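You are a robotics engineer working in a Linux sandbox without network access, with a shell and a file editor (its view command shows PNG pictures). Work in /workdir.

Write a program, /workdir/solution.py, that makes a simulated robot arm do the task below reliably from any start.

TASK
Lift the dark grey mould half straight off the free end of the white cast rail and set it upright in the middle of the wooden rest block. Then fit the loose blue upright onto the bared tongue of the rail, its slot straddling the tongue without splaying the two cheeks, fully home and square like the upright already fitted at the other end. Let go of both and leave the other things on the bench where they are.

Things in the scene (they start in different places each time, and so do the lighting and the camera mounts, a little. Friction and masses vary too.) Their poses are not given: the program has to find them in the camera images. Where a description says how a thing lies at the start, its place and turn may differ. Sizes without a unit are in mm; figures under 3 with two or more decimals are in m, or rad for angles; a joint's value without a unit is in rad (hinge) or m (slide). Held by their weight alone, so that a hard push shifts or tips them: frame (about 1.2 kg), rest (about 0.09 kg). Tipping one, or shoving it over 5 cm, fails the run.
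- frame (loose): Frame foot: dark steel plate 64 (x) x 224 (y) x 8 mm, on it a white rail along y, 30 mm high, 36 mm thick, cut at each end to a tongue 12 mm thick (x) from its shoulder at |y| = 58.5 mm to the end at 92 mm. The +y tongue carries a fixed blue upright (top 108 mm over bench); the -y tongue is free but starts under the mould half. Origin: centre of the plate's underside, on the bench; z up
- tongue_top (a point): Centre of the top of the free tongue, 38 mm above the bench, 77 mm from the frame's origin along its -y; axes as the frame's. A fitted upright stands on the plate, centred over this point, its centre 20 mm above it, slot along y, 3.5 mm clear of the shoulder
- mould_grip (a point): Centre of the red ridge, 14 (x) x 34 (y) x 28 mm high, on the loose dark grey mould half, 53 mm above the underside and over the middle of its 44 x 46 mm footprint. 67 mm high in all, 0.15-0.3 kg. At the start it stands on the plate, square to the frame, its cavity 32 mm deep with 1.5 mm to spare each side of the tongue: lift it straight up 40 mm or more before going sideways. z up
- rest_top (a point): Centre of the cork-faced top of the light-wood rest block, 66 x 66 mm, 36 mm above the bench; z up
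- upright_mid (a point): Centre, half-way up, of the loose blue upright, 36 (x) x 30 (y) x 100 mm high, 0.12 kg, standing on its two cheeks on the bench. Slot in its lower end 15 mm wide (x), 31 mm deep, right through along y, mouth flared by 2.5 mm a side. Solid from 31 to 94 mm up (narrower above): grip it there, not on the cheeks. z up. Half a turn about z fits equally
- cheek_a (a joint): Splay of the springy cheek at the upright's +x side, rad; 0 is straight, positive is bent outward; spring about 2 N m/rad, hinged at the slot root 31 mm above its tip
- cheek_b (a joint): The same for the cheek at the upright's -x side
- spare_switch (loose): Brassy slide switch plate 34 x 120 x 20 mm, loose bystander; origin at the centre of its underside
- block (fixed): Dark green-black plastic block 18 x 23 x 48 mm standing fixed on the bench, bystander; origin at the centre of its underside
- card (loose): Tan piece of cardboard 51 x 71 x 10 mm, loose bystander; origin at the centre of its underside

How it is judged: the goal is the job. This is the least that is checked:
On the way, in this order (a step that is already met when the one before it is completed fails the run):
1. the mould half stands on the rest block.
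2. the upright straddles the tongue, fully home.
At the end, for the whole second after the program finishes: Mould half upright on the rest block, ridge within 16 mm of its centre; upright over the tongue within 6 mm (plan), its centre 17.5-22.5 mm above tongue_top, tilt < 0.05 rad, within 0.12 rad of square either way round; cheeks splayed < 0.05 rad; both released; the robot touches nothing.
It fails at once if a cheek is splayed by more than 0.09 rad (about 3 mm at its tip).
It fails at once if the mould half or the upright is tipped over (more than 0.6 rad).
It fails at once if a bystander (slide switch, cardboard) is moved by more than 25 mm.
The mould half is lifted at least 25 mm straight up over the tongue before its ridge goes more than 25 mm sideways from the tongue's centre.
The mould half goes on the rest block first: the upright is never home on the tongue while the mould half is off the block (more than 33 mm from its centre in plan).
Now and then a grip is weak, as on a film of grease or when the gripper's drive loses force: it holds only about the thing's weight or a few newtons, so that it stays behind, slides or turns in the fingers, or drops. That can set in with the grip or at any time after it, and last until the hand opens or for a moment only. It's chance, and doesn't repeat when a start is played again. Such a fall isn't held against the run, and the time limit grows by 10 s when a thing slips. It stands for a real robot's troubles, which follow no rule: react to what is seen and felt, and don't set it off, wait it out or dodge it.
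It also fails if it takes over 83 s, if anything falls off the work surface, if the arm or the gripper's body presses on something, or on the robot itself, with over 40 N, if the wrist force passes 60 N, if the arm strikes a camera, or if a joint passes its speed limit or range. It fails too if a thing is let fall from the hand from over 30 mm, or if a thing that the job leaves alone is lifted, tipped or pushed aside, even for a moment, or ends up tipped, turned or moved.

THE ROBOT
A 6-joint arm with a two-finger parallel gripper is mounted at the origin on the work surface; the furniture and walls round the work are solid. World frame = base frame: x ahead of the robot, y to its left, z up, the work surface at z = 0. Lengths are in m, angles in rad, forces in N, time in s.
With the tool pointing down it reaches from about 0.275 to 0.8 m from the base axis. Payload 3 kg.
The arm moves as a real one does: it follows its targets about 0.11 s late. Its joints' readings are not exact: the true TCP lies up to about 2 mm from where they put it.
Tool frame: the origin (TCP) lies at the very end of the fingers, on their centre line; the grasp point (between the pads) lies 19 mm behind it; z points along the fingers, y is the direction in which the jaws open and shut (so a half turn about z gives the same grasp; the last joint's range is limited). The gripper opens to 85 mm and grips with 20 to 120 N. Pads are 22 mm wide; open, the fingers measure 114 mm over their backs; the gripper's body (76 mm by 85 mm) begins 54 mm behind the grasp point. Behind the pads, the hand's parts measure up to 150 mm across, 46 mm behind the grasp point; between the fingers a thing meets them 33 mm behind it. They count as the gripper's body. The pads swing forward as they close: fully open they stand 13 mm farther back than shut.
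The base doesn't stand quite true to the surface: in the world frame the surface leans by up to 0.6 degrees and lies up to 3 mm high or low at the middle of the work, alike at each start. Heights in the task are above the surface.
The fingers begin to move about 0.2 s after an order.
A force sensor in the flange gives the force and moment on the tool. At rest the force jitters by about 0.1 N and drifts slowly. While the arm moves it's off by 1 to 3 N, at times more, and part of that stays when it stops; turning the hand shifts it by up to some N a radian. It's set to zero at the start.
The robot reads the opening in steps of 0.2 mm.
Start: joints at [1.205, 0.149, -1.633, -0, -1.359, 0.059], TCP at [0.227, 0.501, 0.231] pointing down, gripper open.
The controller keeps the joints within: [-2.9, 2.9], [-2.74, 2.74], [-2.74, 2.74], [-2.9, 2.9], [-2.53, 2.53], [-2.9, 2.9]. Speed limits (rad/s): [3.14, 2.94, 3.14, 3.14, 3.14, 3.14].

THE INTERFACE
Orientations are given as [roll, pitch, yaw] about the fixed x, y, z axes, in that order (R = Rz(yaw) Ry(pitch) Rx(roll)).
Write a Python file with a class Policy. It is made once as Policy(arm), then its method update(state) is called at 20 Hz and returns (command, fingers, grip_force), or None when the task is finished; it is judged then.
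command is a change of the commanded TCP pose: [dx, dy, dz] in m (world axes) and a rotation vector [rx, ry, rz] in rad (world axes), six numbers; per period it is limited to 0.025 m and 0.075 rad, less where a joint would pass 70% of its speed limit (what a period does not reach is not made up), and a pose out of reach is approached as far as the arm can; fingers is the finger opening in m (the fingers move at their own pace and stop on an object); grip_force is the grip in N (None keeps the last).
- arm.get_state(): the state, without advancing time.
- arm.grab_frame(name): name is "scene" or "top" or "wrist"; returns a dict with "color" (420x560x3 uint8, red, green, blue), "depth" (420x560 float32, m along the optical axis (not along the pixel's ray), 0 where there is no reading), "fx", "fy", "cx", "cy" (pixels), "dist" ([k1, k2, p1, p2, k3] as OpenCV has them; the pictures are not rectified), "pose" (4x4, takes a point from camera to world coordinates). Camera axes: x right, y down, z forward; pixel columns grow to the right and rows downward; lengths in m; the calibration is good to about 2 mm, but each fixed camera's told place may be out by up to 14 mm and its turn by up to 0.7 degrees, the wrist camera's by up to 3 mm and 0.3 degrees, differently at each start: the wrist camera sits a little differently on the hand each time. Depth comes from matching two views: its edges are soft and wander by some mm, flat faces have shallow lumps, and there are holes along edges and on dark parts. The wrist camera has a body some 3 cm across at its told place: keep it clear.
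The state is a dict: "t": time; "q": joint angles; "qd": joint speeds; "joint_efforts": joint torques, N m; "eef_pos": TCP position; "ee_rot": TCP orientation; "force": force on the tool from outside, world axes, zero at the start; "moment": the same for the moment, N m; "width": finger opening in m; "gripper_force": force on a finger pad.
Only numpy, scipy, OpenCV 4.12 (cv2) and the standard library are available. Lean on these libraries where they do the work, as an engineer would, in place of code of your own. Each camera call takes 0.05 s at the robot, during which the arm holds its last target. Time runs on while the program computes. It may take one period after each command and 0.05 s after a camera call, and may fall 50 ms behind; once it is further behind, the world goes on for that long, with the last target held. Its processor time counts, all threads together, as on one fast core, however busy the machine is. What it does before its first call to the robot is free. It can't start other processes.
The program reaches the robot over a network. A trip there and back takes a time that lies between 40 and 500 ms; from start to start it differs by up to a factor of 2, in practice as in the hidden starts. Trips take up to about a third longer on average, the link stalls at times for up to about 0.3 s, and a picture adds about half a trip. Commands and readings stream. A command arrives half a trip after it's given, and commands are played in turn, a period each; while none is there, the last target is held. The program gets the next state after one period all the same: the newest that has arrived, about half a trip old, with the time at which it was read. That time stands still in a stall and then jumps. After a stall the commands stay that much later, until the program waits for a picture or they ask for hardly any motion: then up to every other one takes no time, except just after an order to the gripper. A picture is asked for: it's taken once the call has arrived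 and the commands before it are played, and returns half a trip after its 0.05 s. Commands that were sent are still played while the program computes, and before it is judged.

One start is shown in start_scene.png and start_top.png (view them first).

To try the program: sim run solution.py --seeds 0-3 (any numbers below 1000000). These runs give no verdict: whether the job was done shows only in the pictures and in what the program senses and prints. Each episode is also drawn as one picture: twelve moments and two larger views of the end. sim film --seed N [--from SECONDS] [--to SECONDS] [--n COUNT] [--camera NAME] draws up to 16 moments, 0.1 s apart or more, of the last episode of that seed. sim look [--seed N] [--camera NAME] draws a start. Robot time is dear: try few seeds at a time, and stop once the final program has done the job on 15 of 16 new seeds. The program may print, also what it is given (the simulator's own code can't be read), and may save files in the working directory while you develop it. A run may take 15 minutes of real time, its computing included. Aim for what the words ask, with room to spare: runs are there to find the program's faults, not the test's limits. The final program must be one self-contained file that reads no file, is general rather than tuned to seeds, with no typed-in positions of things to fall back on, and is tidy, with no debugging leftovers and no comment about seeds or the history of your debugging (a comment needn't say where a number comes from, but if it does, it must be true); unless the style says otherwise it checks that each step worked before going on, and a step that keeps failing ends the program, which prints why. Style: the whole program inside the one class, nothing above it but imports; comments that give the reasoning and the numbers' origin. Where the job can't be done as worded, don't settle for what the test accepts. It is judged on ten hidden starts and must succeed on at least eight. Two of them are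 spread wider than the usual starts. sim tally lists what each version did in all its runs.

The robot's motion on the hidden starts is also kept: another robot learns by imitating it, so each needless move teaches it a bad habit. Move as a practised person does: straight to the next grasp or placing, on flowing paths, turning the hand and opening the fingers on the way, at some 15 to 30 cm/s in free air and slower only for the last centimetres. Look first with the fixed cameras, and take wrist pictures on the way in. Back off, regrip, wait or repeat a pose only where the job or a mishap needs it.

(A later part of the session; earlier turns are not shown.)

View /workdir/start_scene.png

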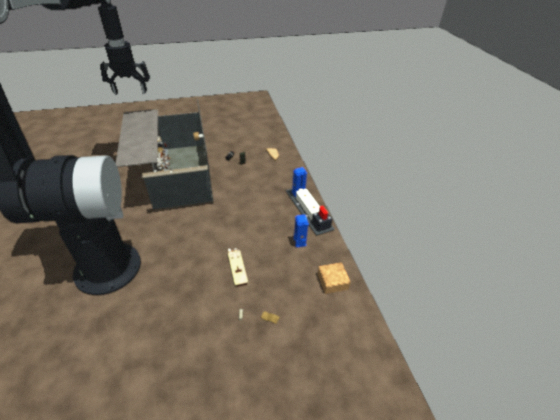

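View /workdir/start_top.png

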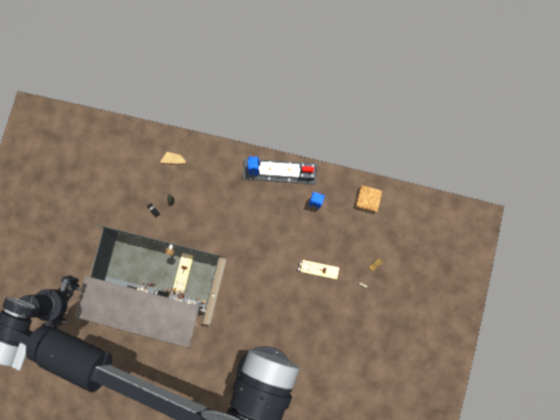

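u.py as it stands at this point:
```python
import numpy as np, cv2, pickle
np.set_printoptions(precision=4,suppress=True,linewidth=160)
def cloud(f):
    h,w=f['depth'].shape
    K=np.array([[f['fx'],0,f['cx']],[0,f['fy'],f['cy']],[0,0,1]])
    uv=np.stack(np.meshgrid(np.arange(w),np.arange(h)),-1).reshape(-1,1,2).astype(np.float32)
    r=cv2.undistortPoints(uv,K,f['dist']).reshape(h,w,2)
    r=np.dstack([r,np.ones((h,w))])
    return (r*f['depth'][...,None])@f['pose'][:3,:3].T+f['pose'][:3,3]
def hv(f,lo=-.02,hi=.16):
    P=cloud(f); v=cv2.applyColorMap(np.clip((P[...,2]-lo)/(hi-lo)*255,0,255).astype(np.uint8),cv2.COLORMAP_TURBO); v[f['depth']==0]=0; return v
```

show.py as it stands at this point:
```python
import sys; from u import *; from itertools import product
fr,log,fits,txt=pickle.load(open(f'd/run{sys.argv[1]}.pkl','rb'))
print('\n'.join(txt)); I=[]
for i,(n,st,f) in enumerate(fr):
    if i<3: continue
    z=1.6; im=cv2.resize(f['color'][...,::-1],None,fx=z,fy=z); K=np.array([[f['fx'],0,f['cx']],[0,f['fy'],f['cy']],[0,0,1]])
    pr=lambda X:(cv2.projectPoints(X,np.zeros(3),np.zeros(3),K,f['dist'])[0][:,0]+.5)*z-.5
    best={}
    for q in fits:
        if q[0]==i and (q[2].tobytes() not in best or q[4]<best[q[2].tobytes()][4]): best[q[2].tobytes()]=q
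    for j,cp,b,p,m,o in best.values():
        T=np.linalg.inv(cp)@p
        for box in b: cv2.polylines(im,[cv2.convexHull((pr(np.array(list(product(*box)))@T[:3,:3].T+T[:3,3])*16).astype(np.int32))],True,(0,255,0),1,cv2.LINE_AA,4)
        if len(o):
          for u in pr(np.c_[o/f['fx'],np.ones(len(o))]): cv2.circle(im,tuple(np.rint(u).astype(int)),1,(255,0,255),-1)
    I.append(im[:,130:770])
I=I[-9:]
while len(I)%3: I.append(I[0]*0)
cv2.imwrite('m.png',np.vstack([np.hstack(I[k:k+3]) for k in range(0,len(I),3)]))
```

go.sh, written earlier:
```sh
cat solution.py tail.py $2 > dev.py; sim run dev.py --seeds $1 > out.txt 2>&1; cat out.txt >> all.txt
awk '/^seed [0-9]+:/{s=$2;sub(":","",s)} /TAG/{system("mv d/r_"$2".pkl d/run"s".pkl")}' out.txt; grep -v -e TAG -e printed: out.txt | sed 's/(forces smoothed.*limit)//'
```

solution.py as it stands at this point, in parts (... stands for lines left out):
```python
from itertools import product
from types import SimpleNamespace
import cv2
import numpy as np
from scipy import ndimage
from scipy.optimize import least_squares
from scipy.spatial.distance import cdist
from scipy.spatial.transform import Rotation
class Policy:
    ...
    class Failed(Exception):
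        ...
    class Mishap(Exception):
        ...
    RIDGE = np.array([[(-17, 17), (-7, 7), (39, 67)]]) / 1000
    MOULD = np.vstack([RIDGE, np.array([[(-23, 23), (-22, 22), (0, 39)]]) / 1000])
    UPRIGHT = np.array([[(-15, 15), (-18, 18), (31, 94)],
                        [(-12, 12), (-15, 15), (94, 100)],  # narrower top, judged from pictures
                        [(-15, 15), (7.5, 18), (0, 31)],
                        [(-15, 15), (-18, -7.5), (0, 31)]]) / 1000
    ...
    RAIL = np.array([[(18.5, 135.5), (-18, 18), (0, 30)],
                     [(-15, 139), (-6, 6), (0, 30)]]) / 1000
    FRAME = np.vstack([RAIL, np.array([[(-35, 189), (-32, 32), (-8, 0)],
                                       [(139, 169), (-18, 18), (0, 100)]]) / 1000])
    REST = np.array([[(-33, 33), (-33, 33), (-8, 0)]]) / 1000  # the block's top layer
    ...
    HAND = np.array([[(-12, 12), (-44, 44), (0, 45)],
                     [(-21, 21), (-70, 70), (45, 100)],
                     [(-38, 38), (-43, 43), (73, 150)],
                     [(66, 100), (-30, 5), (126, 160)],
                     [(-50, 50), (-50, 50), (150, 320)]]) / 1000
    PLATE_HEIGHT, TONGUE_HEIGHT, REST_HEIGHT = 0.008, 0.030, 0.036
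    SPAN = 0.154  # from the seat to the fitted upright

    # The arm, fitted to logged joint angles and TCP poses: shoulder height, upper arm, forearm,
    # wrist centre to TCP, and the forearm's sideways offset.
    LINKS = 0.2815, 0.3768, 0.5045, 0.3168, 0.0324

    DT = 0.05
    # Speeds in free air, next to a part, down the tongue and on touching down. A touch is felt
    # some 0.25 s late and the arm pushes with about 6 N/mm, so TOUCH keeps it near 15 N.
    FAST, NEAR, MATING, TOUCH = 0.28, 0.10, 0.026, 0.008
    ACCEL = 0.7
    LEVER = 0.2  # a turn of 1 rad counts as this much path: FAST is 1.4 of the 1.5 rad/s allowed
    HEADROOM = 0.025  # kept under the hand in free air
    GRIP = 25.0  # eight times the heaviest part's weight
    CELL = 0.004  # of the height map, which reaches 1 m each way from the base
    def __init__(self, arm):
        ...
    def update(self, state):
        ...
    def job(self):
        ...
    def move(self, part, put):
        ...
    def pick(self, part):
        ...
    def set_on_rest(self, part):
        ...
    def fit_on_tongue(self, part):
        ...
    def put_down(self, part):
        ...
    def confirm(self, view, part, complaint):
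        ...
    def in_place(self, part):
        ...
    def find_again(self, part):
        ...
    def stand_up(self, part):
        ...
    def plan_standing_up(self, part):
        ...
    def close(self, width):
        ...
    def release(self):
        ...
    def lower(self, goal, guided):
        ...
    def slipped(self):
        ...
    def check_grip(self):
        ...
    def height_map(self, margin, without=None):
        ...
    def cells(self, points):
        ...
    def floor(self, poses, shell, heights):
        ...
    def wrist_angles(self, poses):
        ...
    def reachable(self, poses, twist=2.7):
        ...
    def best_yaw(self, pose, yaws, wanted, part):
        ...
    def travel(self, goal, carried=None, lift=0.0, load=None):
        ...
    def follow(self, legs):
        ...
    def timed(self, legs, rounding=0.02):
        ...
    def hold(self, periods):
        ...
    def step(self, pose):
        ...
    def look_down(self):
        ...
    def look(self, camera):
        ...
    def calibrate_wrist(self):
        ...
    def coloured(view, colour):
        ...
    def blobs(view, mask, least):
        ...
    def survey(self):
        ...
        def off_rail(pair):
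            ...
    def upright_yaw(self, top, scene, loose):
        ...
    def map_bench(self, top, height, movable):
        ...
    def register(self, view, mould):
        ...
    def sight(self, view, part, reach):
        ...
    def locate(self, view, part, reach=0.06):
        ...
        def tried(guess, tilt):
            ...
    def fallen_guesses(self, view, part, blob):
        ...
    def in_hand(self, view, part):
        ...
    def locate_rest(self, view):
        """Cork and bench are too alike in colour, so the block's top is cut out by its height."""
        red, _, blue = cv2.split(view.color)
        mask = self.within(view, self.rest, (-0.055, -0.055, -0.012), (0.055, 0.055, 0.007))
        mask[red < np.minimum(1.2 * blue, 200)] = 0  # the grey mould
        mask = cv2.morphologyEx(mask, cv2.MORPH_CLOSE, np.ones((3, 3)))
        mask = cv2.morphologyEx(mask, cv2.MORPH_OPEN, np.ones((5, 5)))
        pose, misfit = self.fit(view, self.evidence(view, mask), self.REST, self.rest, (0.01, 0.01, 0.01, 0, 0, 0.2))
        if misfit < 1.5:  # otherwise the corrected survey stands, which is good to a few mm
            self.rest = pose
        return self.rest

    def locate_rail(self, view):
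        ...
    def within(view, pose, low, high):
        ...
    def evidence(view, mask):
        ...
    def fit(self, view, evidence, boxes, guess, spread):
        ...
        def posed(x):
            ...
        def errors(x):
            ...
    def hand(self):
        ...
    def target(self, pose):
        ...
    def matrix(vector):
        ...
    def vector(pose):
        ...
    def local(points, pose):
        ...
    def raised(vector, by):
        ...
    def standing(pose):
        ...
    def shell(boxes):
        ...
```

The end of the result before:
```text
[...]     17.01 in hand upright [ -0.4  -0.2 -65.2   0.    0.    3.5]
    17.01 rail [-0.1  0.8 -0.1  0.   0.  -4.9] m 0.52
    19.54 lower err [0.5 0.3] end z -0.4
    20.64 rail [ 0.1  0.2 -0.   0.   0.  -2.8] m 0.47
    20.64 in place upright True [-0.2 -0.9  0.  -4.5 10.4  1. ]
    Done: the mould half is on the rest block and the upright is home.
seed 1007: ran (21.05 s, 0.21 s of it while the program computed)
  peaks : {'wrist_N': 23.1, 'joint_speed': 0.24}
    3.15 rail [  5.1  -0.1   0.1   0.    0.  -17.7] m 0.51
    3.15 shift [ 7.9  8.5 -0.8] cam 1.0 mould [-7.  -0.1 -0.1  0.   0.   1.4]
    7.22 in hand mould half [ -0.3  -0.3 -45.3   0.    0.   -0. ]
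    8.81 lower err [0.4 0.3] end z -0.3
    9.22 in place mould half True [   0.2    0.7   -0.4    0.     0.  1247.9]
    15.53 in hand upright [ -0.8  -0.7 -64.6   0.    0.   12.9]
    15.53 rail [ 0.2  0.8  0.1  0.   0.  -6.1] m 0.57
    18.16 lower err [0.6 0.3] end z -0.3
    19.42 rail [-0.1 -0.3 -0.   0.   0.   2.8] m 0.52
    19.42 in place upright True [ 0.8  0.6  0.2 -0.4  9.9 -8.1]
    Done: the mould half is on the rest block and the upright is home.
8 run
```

```bash
cd /workdir; sed -i 's/so TOUCH keeps it near 15 N/so TOUCH keeps it to some 20 N/; s/which is good to a few mm/which is good to 10 mm/' solution.py; sim run solution.py --seeds 1008-1015 | sed 's/(forces smoothed.*limit)//' | grep -v -e drawn -e printed; python3 -c "
from u import *;import glob
I=[cv2.resize(cv2.imread(sorted(glob.glob(f'pics/film_*_{s}.png'))[-1])[675:],(900,338)) for s in range(1000,1016)]
for k,n in((0,'m.png'),(8,'m2.png')): cv2.imwrite(n,np.vstack([np.hstack(I[j:j+2]) for j in range(k,k+8,2)]))
fr,log,_,_=pickle.load(open('d/run1004.pkl','rb'));C=np.array([l[1][:3] for l in log]);print((np.linalg.norm(np.diff(C,axis=0),axis=1)*2000)[::2].round().astype(int))
"
```

View /workdir/m.png

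View /workdir/m2.png

```text
seed 1008: ran (22.03 s, 0.12 s of it while the program computed)
  peaks : {'wrist_N': 10.82, 'joint_speed': 0.27}
    At 6.0 s the mould half slipped out of the fingers.
    Done: the mould half is on the rest block and the upright is home.
seed 1009: ran (19.88 s, 0.12 s of it while the program computed)
  peaks : {'wrist_N': 19.01, 'joint_speed': 0.23}
    Done: the mould half is on the rest block and the upright is home.
seed 1010: ran (18.28 s, 0.07 s of it while the program computed)
  peaks : {'wrist_N': 19.17, 'joint_speed': 0.26}
    Done: the mould half is on the rest block and the upright is home.
seed 1011: ran (20.67 s, 0.08 s of it while the program computed)
  peaks : {'wrist_N': 12.53, 'joint_speed': 0.3}
    Done: the mould half is on the rest block and the upright is home.
seed 1012: ran (23.91 s, 0.06 s of it while the program computed)
  peaks : {'wrist_N': 26.2, 'joint_speed': 0.25}
    Done: the mould half is on the rest block and the upright is home.
seed 1013: ran (20.18 s, 0.1 s of it while the program computed)
  peaks : {'wrist_N': 9.94, 'joint_speed': 0.42}
    Done: the mould half is on the rest block and the upright is home.
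seed 1014: ran (19.38 s, 0.11 s of it while the program computed)
  peaks : {'wrist_N': 25.49, 'joint_speed': 0.33}
    Done: the mould half is on the rest block and the upright is home.
seed 1015: ran (58.33 s, 0.9 s of it while the program computed)
  peaks : {'wrist_N': 28.99, 'joint_speed': 0.45}
    At 5.6 s the mould half slipped out of the fingers.
    At 22.4 s the upright is not home and square on the tongue.
    At 30.6 s the upright is not home and square on the tongue.
    At 38.2 s the upright is not home and square on the tongue.
    At 46.1 s the upright is not home and square on the tongue.
    At 54.6 s the upright is not home and square on the tongue.
    At 55.8 s the upright is not standing where it was expected.
    Stopped: the upright is not in its place after six tries
8 run
[ 5 12 19 26 28 28 28 28 28 28 28 28 28 28 28 28 28 28 28 28 28 28 28 28 26 19 12  5  0  2  9 16 14 10 10 10  5  0  0  0  0  0  0  1  2  2  9 10 10 10 10 11 18
 25 25 19 12  5  0  2  8  3  3  3  3  3  3  1  1  1  1  2  0  0  0  0  2  8 15 17 11 13 16 16 16 16 16 16 16 16 16 16 16 16 16 15 11  7  3  0  1  5 10 12  9 10
 10 10  8  2  0  9  0  0  0  0  2  2  5 10 10 10 10 14 16  9 10 13 13 13 13 13 13 13 13 13 13 12  8  5  2  0  2  9 10  8  3  3  3  3  3  3  3  3  3  3  3  3  3
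  3  2  1  1  1  1  3  0  0  0  0  5 12 18 18 12  5  0  0]
```

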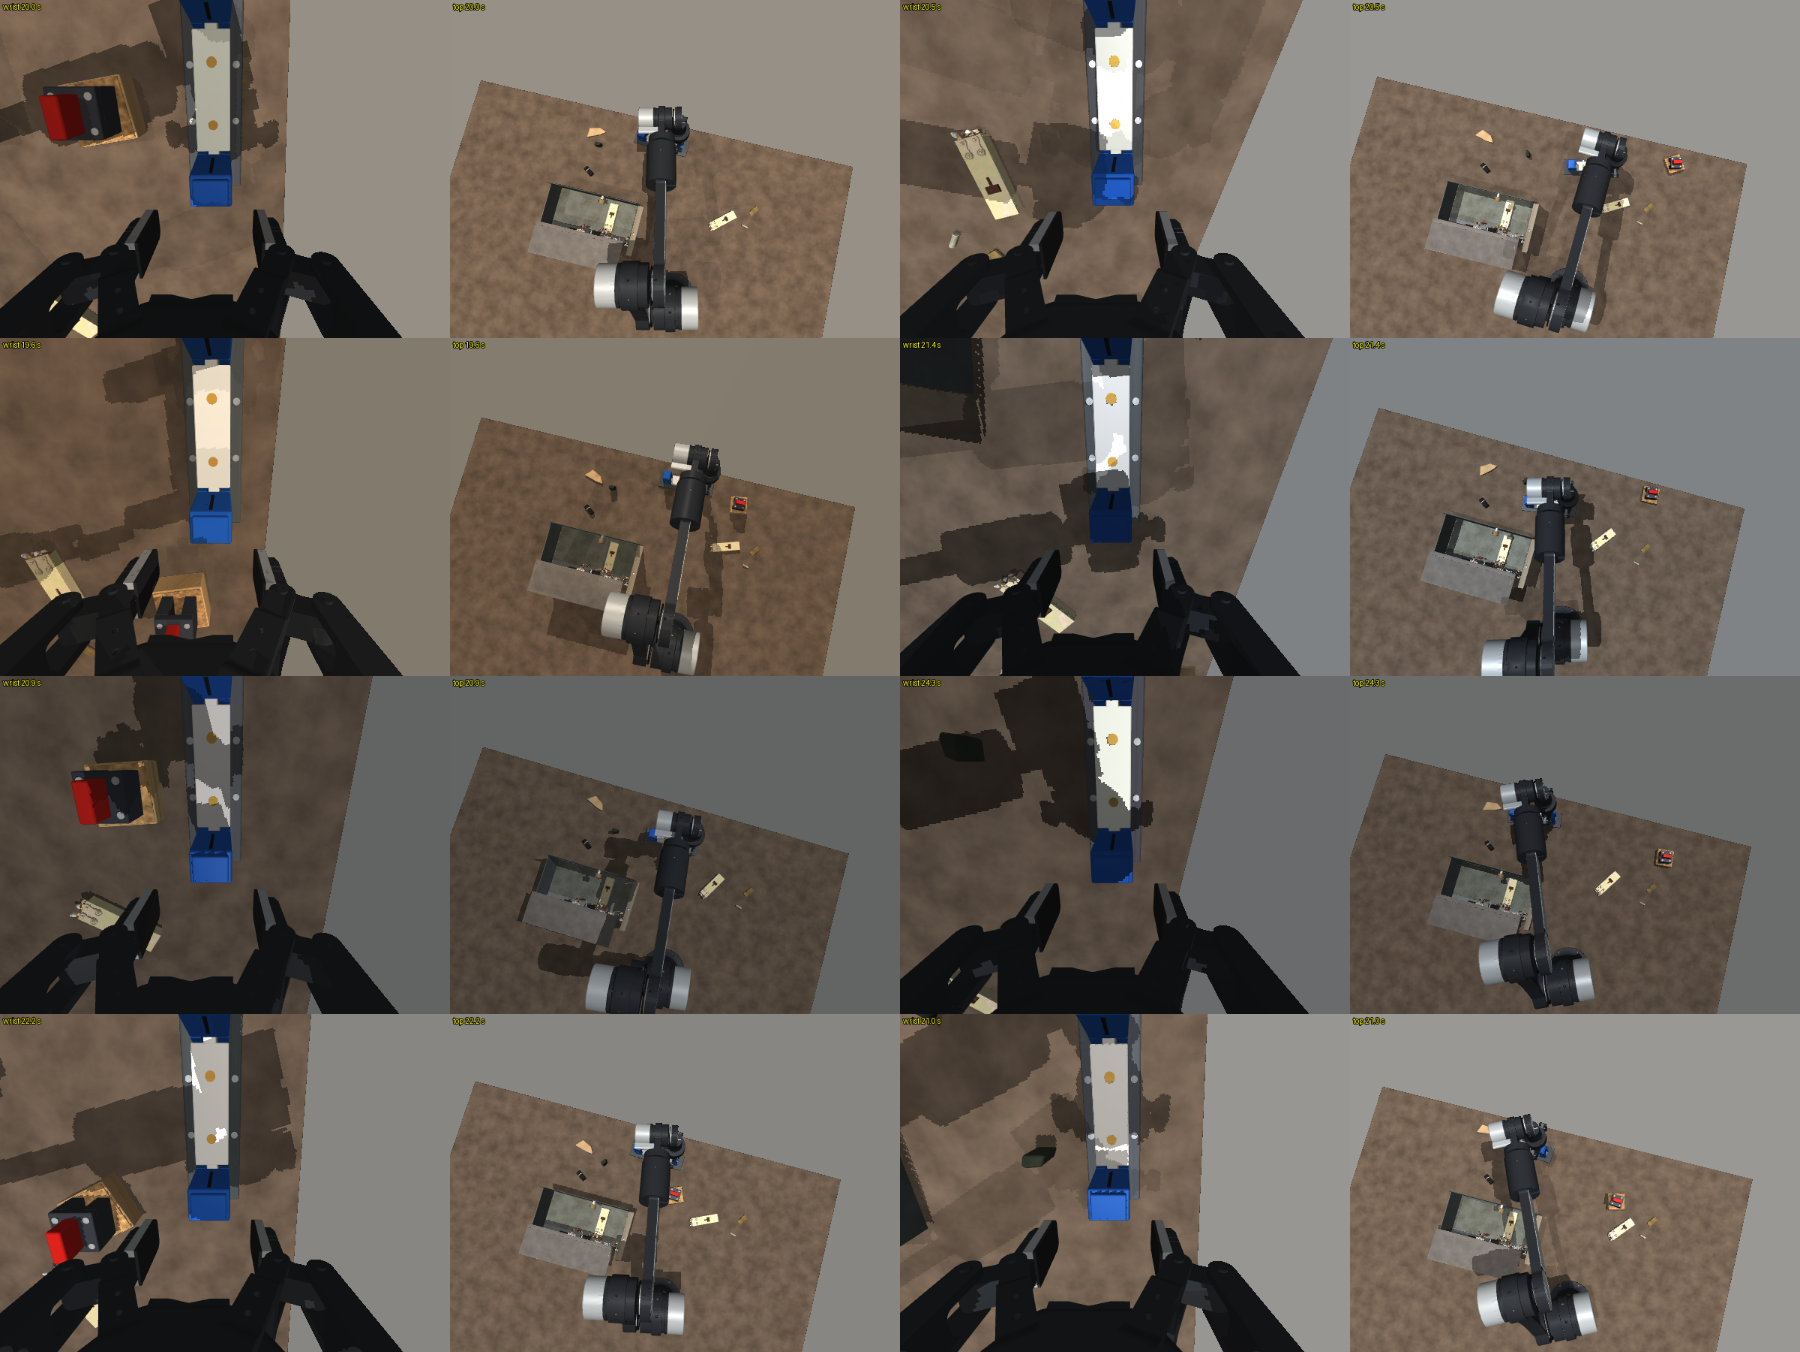

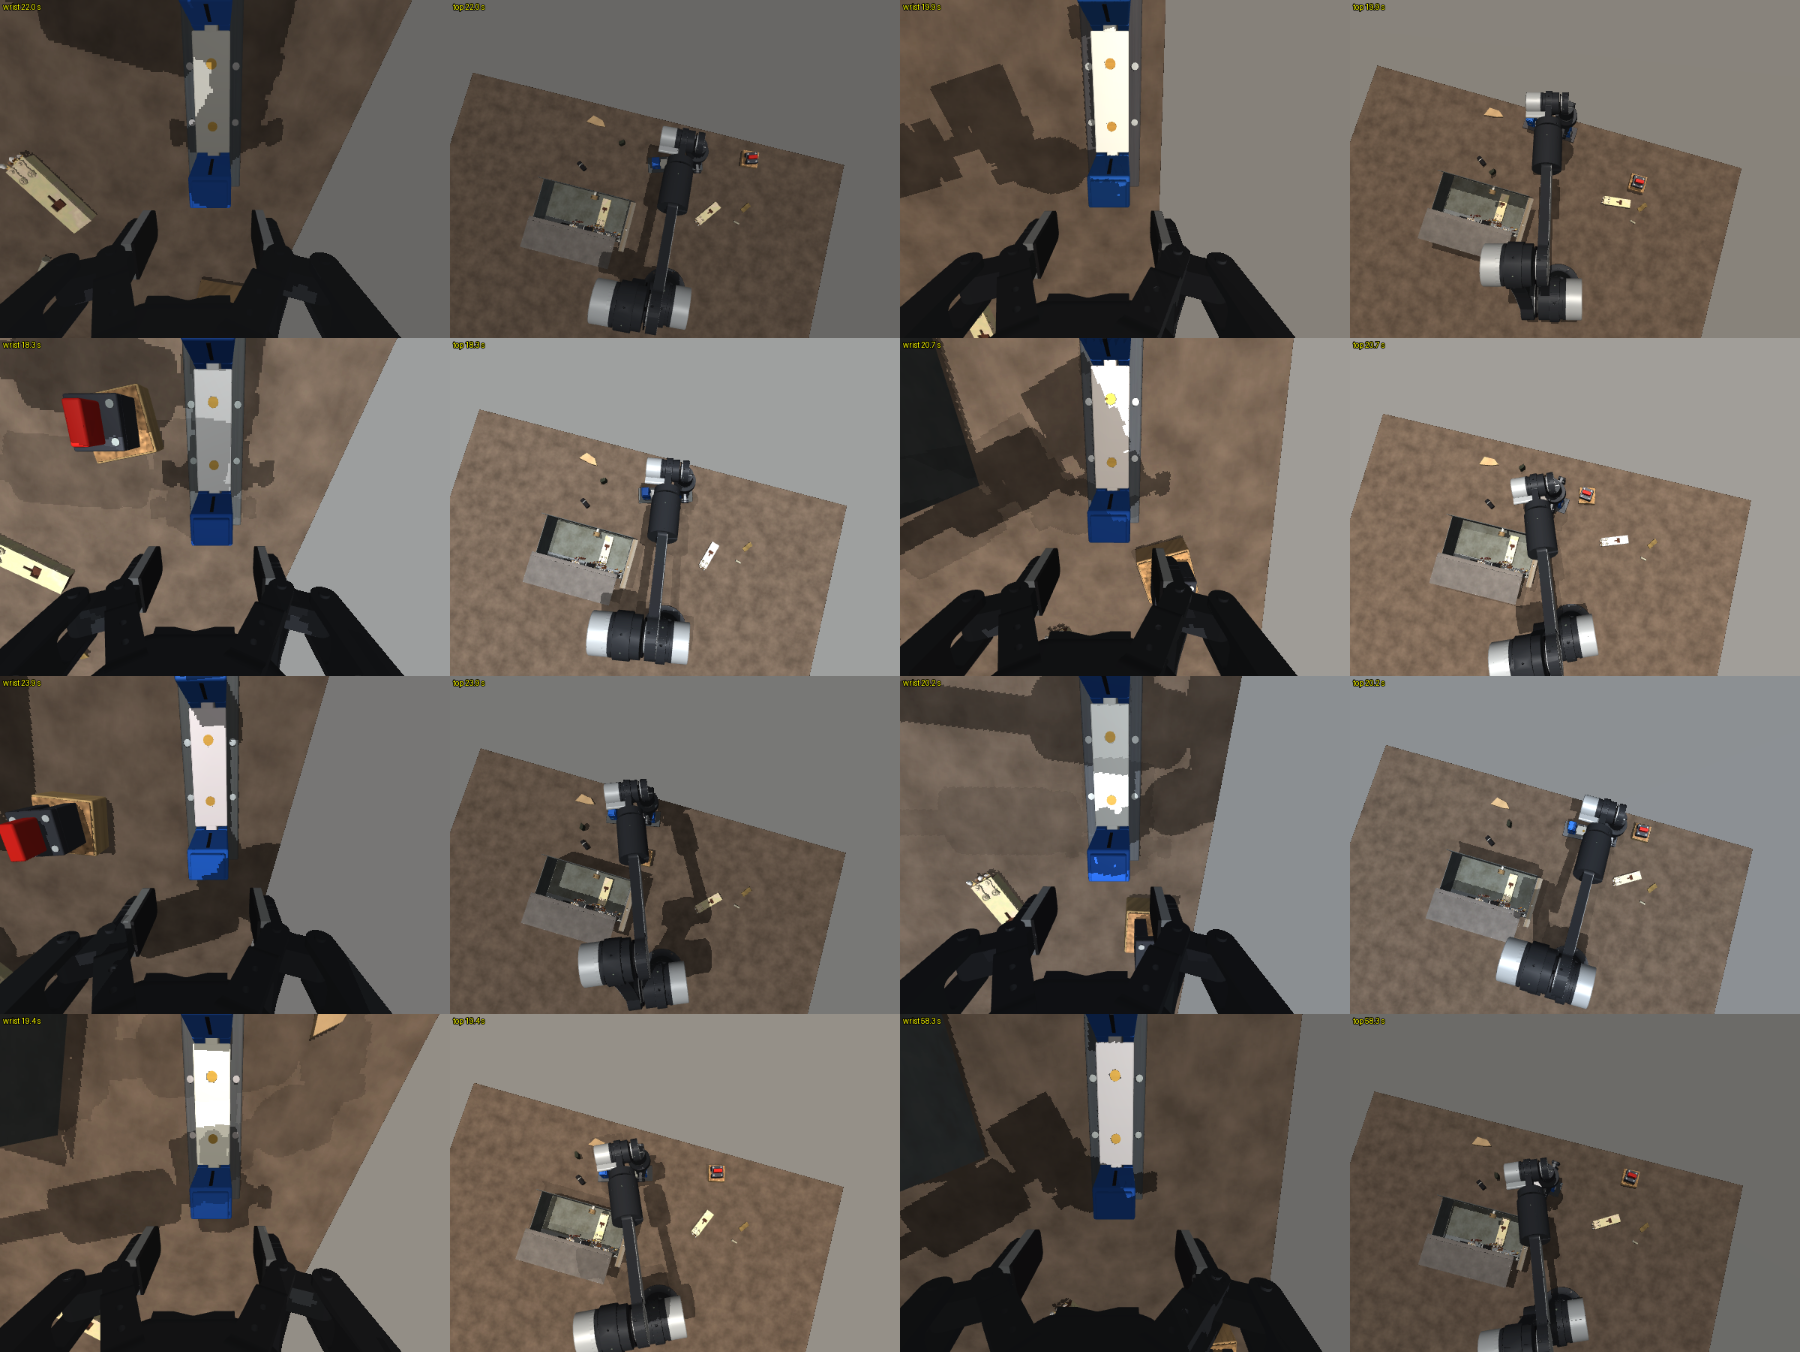

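```bash
cd /workdir; bash go.sh 1012,1015 | grep -v drawn | head -50; python3 show.py 1015 | grep fit | head -40
```

View /workdir/m.png

```text
seed 1012: ran (20.52 s, 0.24 s of it while the program computed)
  peaks : {'wrist_N': 20.67, 'joint_speed': 0.25}
    3.33 rail [ -0.7   0.6   0.1   0.    0.  -29.2] m 0.71
    3.33 shift [-20.6  -0.5   0.5] cam 2.0 mould [ -6.7  -0.8  -0.1   0.    0.  -15.9]
    6.75 in hand mould half [ -1.3  -0.1 -46.    0.    0.   -0. ]
    8.22 lower err [1.5 0.2] end z -0.4
    8.62 in place mould half True [  2.1   0.3  -0.4   0.    0.  142.7]
    15.23 in hand upright [ -0.9  -0.9 -64.8   0.    0.    4.8]
    15.23 rail [ -0.    1.6   0.1   0.    0.  -13.9] m 0.47
    17.83 lower err [0.5 0.5] end z -0.6
    18.94 rail [-0.1  0.  -0.2  0.   0.   0.9] m 0.47
    18.94 in place upright True [-0.   0.3  0.2  8.  16.9 -5.3]
    Done: the mould half is on the rest block and the upright is home.
seed 1015: ran (57.44 s, 2.58 s of it while the program computed)
  peaks : {'wrist_N': 18.16, 'joint_speed': 0.45}
    3.01 rail [  2.2   0.    0.2   0.    0.  -20.1] m 0.52
    3.01 shift [ 14.7 -20.4  -1.2] cam -2.3 mould [-5.8 -0.2 -0.2  0.   0.  26.4]
    7.21 in hand mould half [ -1.3  -0.2 -45.3   0.    0.   -0. ]
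    8.64 lower err [1.1 0.6] end z 0.0
    9.04 in place mould half True [   0.7   -0.1   -0.     0.     0.  -160.4]
    15.38 in hand upright [  1.1   0.1 -64.6   0.    0.   -3.3]
    15.38 rail [ 0.3  0.6 -0.1  0.   0.  -5.2] m 0.41
    17.91 lower err [0.8 0.3] end z 0.2
    19.02 rail [-0.1 -0.1  0.2  0.   0.   0.6] m 0.44
    At 19.0 s the upright is not home and square on the tongue.
    21.31 in place upright False [-4.2  0.4  0.4  3.9 72.7  0.6]
    21.31 in place upright False [-4.2  0.4  0.4  3.9 72.7  0.6]
    24.48 in hand upright [  0.9  -1.  -64.6   0.    0.   -1.8]
    24.48 rail [ 0.7 -0.1  0.1  0.   0.   0.9] m 0.49
    27.10 lower err [0.5 0.6] end z -0.1
    28.25 rail [-0.9  0.  -0.   0.   0.  -0.1] m 0.48
    28.25 in place upright False [-6.5  0.4  0.7  7.3 92.5  2.1]
    At 28.2 s the upright is not home and square on the tongue.
    30.02 in place upright False [-6.6  1.1  0.5 12.7 98.5 -6.2]
    30.02 in place upright False [-6.6  1.1  0.5 12.7 98.5 -6.2]
    33.04 in hand upright [ -0.   -0.7 -64.6   0.    0.    0.7]
    33.04 rail [ 0.8  0.2 -0.2  0.   0.  -2.2] m 0.50
    35.51 lower err [0.9 0.8] end z 0.0
    36.66 rail [-0.8 -0.   0.1  0.   0.  -0.2] m 0.46
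    36.66 in place upright False [-5.8  0.6  0.7  6.3 92.   0.3]
    At 36.7 s the upright is not home and square on the tongue.
    38.43 in place upright False [-4.3  1.2  0.5 12.5 78.9 -1.4]
    38.43 in place upright False [-4.3  1.2  0.5 12.5 78.9 -1.4]
    41.44 in hand upright [  1.1  -1.  -64.5   0.    0.   -3.6]
    41.44 rail [ 0.7 -0.1  0.1  0.   0.   1.8] m 0.48
    44.01 lower err [0.1 0.4] end z -0.1
    45.21 rail [-0.9  0.  -0.2  0.   0.  -0.2] m 0.45
    At 45.2 s the upright is not home and square on the tongue.
    46.57 in place upright False [-5.7  0.7  0.7  8.3 90.2 -1.3]
    46.57 in place upright False [-5.7  0.7  0.7  8.3 90.2 -1.3]
0.00 fit top ['UPRIGHT'] [ 451.9 -106.5   -2.1    0.     0.  1004.5] d [   1.    -5.3   -0.1    0.     0.  -134.7] m 0.71 36ms
0.00 fit scene ['UPRIGHT'] [ 453.8 -130.9  -13.9    0.     0.  1053.6] d [  2.2   0.3   1.1   0.    0.  -85.6] m 0.63 28ms
0.00 fit top ['UPRIGHT'] [ 450.5 -105.6   -1.4    0.     0.  2781.2] d [-3.7 -1.2  0.6  0.   0.  71.3] m 0.35 31ms
0.00 fit scene ['UPRIGHT'] [ 454.8 -128.9  -14.3    0.     0.  2691.6] d [  0.1  -4.4   0.6   0.    0.  -18.3] m 0.33 16ms
3.01 fit wrist ['RIDGE'] [ 486.2   28.6    6.8    0.     0.  1235.5] d [-3.5 -1.8 -1.5  0.   0.   6.3] m 0.74 16ms
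3.01 fit wrist ['RAIL'] [ 488.1   34.1    7.1    0.    -2.9 1209.1] d [  2.2   0.    0.2  -0.   -2.9 -20.1] m 0.52 17ms
7.21 fit wrist ['RIDGE'] [ 518.2 -286.6   63.9   -0.3    5.6 1207.5] d [-1.5 -0.2 -1.  -0.   7.  -0. ] m 0.77 21ms
7.21 fit wrist ['REST'] [ 520.3 -285.8   34.3    0.     0.  1341.9] d [  0.6  -1.7  -0.5   0.    0.  -31.1] m 0.67 20ms
9.04 fit wrist ['RIDGE'] [ 520.6 -285.2   34.3    0.     0.  1181.6] d [ -4.5   0.2  -0.7   0.    0.  -27.5] m 0.62 18ms
11.26 fit wrist ['UPRIGHT'] [ 463.7 -122.6   -1.     5.1    9.3 -362.1] d [-4.5  0.8 -0.3  5.1  9.3 47. ] m 0.41 39ms
15.38 fit wrist ['UPRIGHT'] [ 490.4   34.4   79.1   -6.     3.5 1194.8] d [ 1.   0.1 -0.8  3.   8.3 -3.3] m 0.57 38ms
15.38 fit wrist ['RAIL'] [ 487.6   34.5    6.9   -0.    -4.5 1203.9] d [ 0.3  0.6 -0.1  0.  -4.5 -5.2] m 0.41 12ms
19.02 fit wrist ['RAIL'] [ 487.7   34.4    7.1    0.    -2.8 1204.5] d [-0.1 -0.1  0.2  0.  -2.8  0.6] m 0.44 19ms
19.02 fit wrist ['UPRIGHT'] [ 481.7   22.1    8.8   13.6  182.2 1203. ] d [-19.1   1.7   1.   13.6 182.2  -0.9] m 0.96 47ms
19.02 fit wrist ['UPRIGHT'] [ 475.6   19.9    9.7  264.4  -40.8 2714. ] d [  6.5  23.3   1.9 264.4 -40.8 -60.7] m 1.73 57ms
19.02 fit wrist ['UPRIGHT'] [ 467.5   24.2   13.1  276.1 -176.9 2692.4] d [  -4.6   26.8    5.3  276.1 -176.9  703.1] m 1.43 90ms
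19.02 fit wrist ['UPRIGHT'] [ 481.6   22.2    8.8   14.4  181.4 1202.7] d [-14.7 -12.2   1.   14.4 181.4 784.1] m 0.96 66ms
19.02 fit wrist ['UPRIGHT'] [  502.8    79.     92.6 -3001.5  1559.6  1386.2] d [ -36.7    1.5   34.4   50.9 1059.5   -2. ] m 1.47 80ms
19.02 fit wrist ['UPRIGHT'] [ 507.2   81.4   73.6 1272.5 -134.7 -330.3] d [   5.2   30.2   16.2  744.8 -145.7   17.1] m 1.79 84ms
19.02 fit wrist ['UPRIGHT'] [  487.6    40.1   137.9 -3115.1   -88.8 -1971.8] d [-23.2   2.6   5.6 104.7 606.2 156.6] m 1.42 56ms
19.02 fit wrist ['UPRIGHT'] [  492.     41.9   137.1 -2969.2   -11.5  2758.7] d [ -1.2  25.4   7.8 692.  -45.2 101.9] m 1.55 92ms
20.38 fit wrist ['UPRIGHT'] [ 481.1   21.9    8.9   16.5  186.5 1194. ] d [-19.4   2.1   1.1  16.5 186.5  -9.9] m 0.97 45ms
20.38 fit wrist ['UPRIGHT'] [ 477.9    7.3   14.6  397.7    2.2 2792.1] d [ -0.1  34.1   6.9 397.7   2.2  17.3] m 1.62 54ms
20.38 fit wrist ['UPRIGHT'] [ 481.2   21.8    8.8   15.   186.1 1193.8] d [ -12.3   15.1    1.1   15.   186.1 -795.5] m 0.97 78ms
20.38 fit wrist ['UPRIGHT'] [ 479.2   23.4    8.8   40.6  178.2 1186.5] d [-16.3 -10.    1.   40.6 178.2 768. ] m 0.95 62ms
20.38 fit wrist ['UPRIGHT'] [  501.2    78.8    92.1 -1760.1  1561.2  2667.7] d [ -36.2    0.8   34.3   11.4 1054.9  -19. ] m 1.41 66ms
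20.38 fit wrist ['UPRIGHT'] [ 506.4   82.2   74.2 1276.  -154.9 -316.2] d [   5.    31.3   16.4  751.4 -163.9   25.6] m 1.59 89ms
20.38 fit wrist ['UPRIGHT'] [  487.9    41.2   137.8 -3114.5  -111.8 -1991.2] d [-24.3   2.5   6.3 126.5 621.6 200.5] m 1.42 67ms
20.38 fit wrist ['UPRIGHT'] [  490.3    38.1   138.1 -3014.2    -4.4  2735.4] d [ -0.6  22.4   4.9 640.3 -70.  132.3] m 1.45 120ms
21.31 fit wrist ['UPRIGHT'] [ 485.8   30.6    7.5    3.9   72.7 1205.1] d [-9.7  0.7 -0.2  3.9 72.7  1.1] m 0.82 77ms
21.63 fit wrist ['UPRIGHT'] [ 486.7   32.     7.4   -0.6   51.3 1213.6] d [-7.8  0.2 -0.3 -0.6 51.3  8.6] m 0.90 45ms
21.63 fit wrist ['UPRIGHT'] [ 482.1   26.2    8.6  166.3  -20.4 2744.3] d [  2.5  14.9   0.9 166.3 -20.4 -31.6] m 1.71 48ms
21.63 fit wrist ['UPRIGHT'] [ 486.1   31.     7.5    1.9   64.5 1211.9] d [  -6.     6.7   -0.2    1.9   64.5 -778.6] m 0.90 56ms
24.48 fit wrist ['UPRIGHT'] [ 489.9   35.2   73.2  -13.3    5.  1206.3] d [  0.8  -1.2  -0.8 -11.3   6.3  -1.8] m 0.58 27ms
24.48 fit wrist ['RAIL'] [ 488.1   35.1    7.2    0.    -3.6 1205.4] d [ 0.7 -0.1  0.1  0.  -3.6  0.9] m 0.49 25ms
28.25 fit wrist ['RAIL'] [ 487.7   34.3    7.1    0.    -3.3 1205.4] d [-0.9  0.  -0.  -0.  -3.3 -0.1] m 0.48 12ms
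28.25 fit wrist ['UPRIGHT'] [ 485.    28.3    7.9    7.3   92.5 1207.4] d [-11.6   0.9   0.1   7.3  92.5   2. ] m 0.89 46ms
29.17 fit wrist ['UPRIGHT'] [ 480.6   23.8    8.6   32.2  161.2 1189. ] d [-17.4   3.7   0.9  32.2 161.2 -18.5] m 1.01 40ms
29.17 fit wrist ['UPRIGHT'] [ 467.4   24.5   13.3  267.2 -176.8 2672.8] d [  16.2   21.4    5.5  267.2 -176.8 -105.4] m 1.43 52ms
29.17 fit wrist ['UPRIGHT'] [ 468.1   23.8   13.2  267.6 -172.8 2695.7] d [  -4.6   26.3    5.5  267.6 -172.8  702.8] m 1.41 56ms
```

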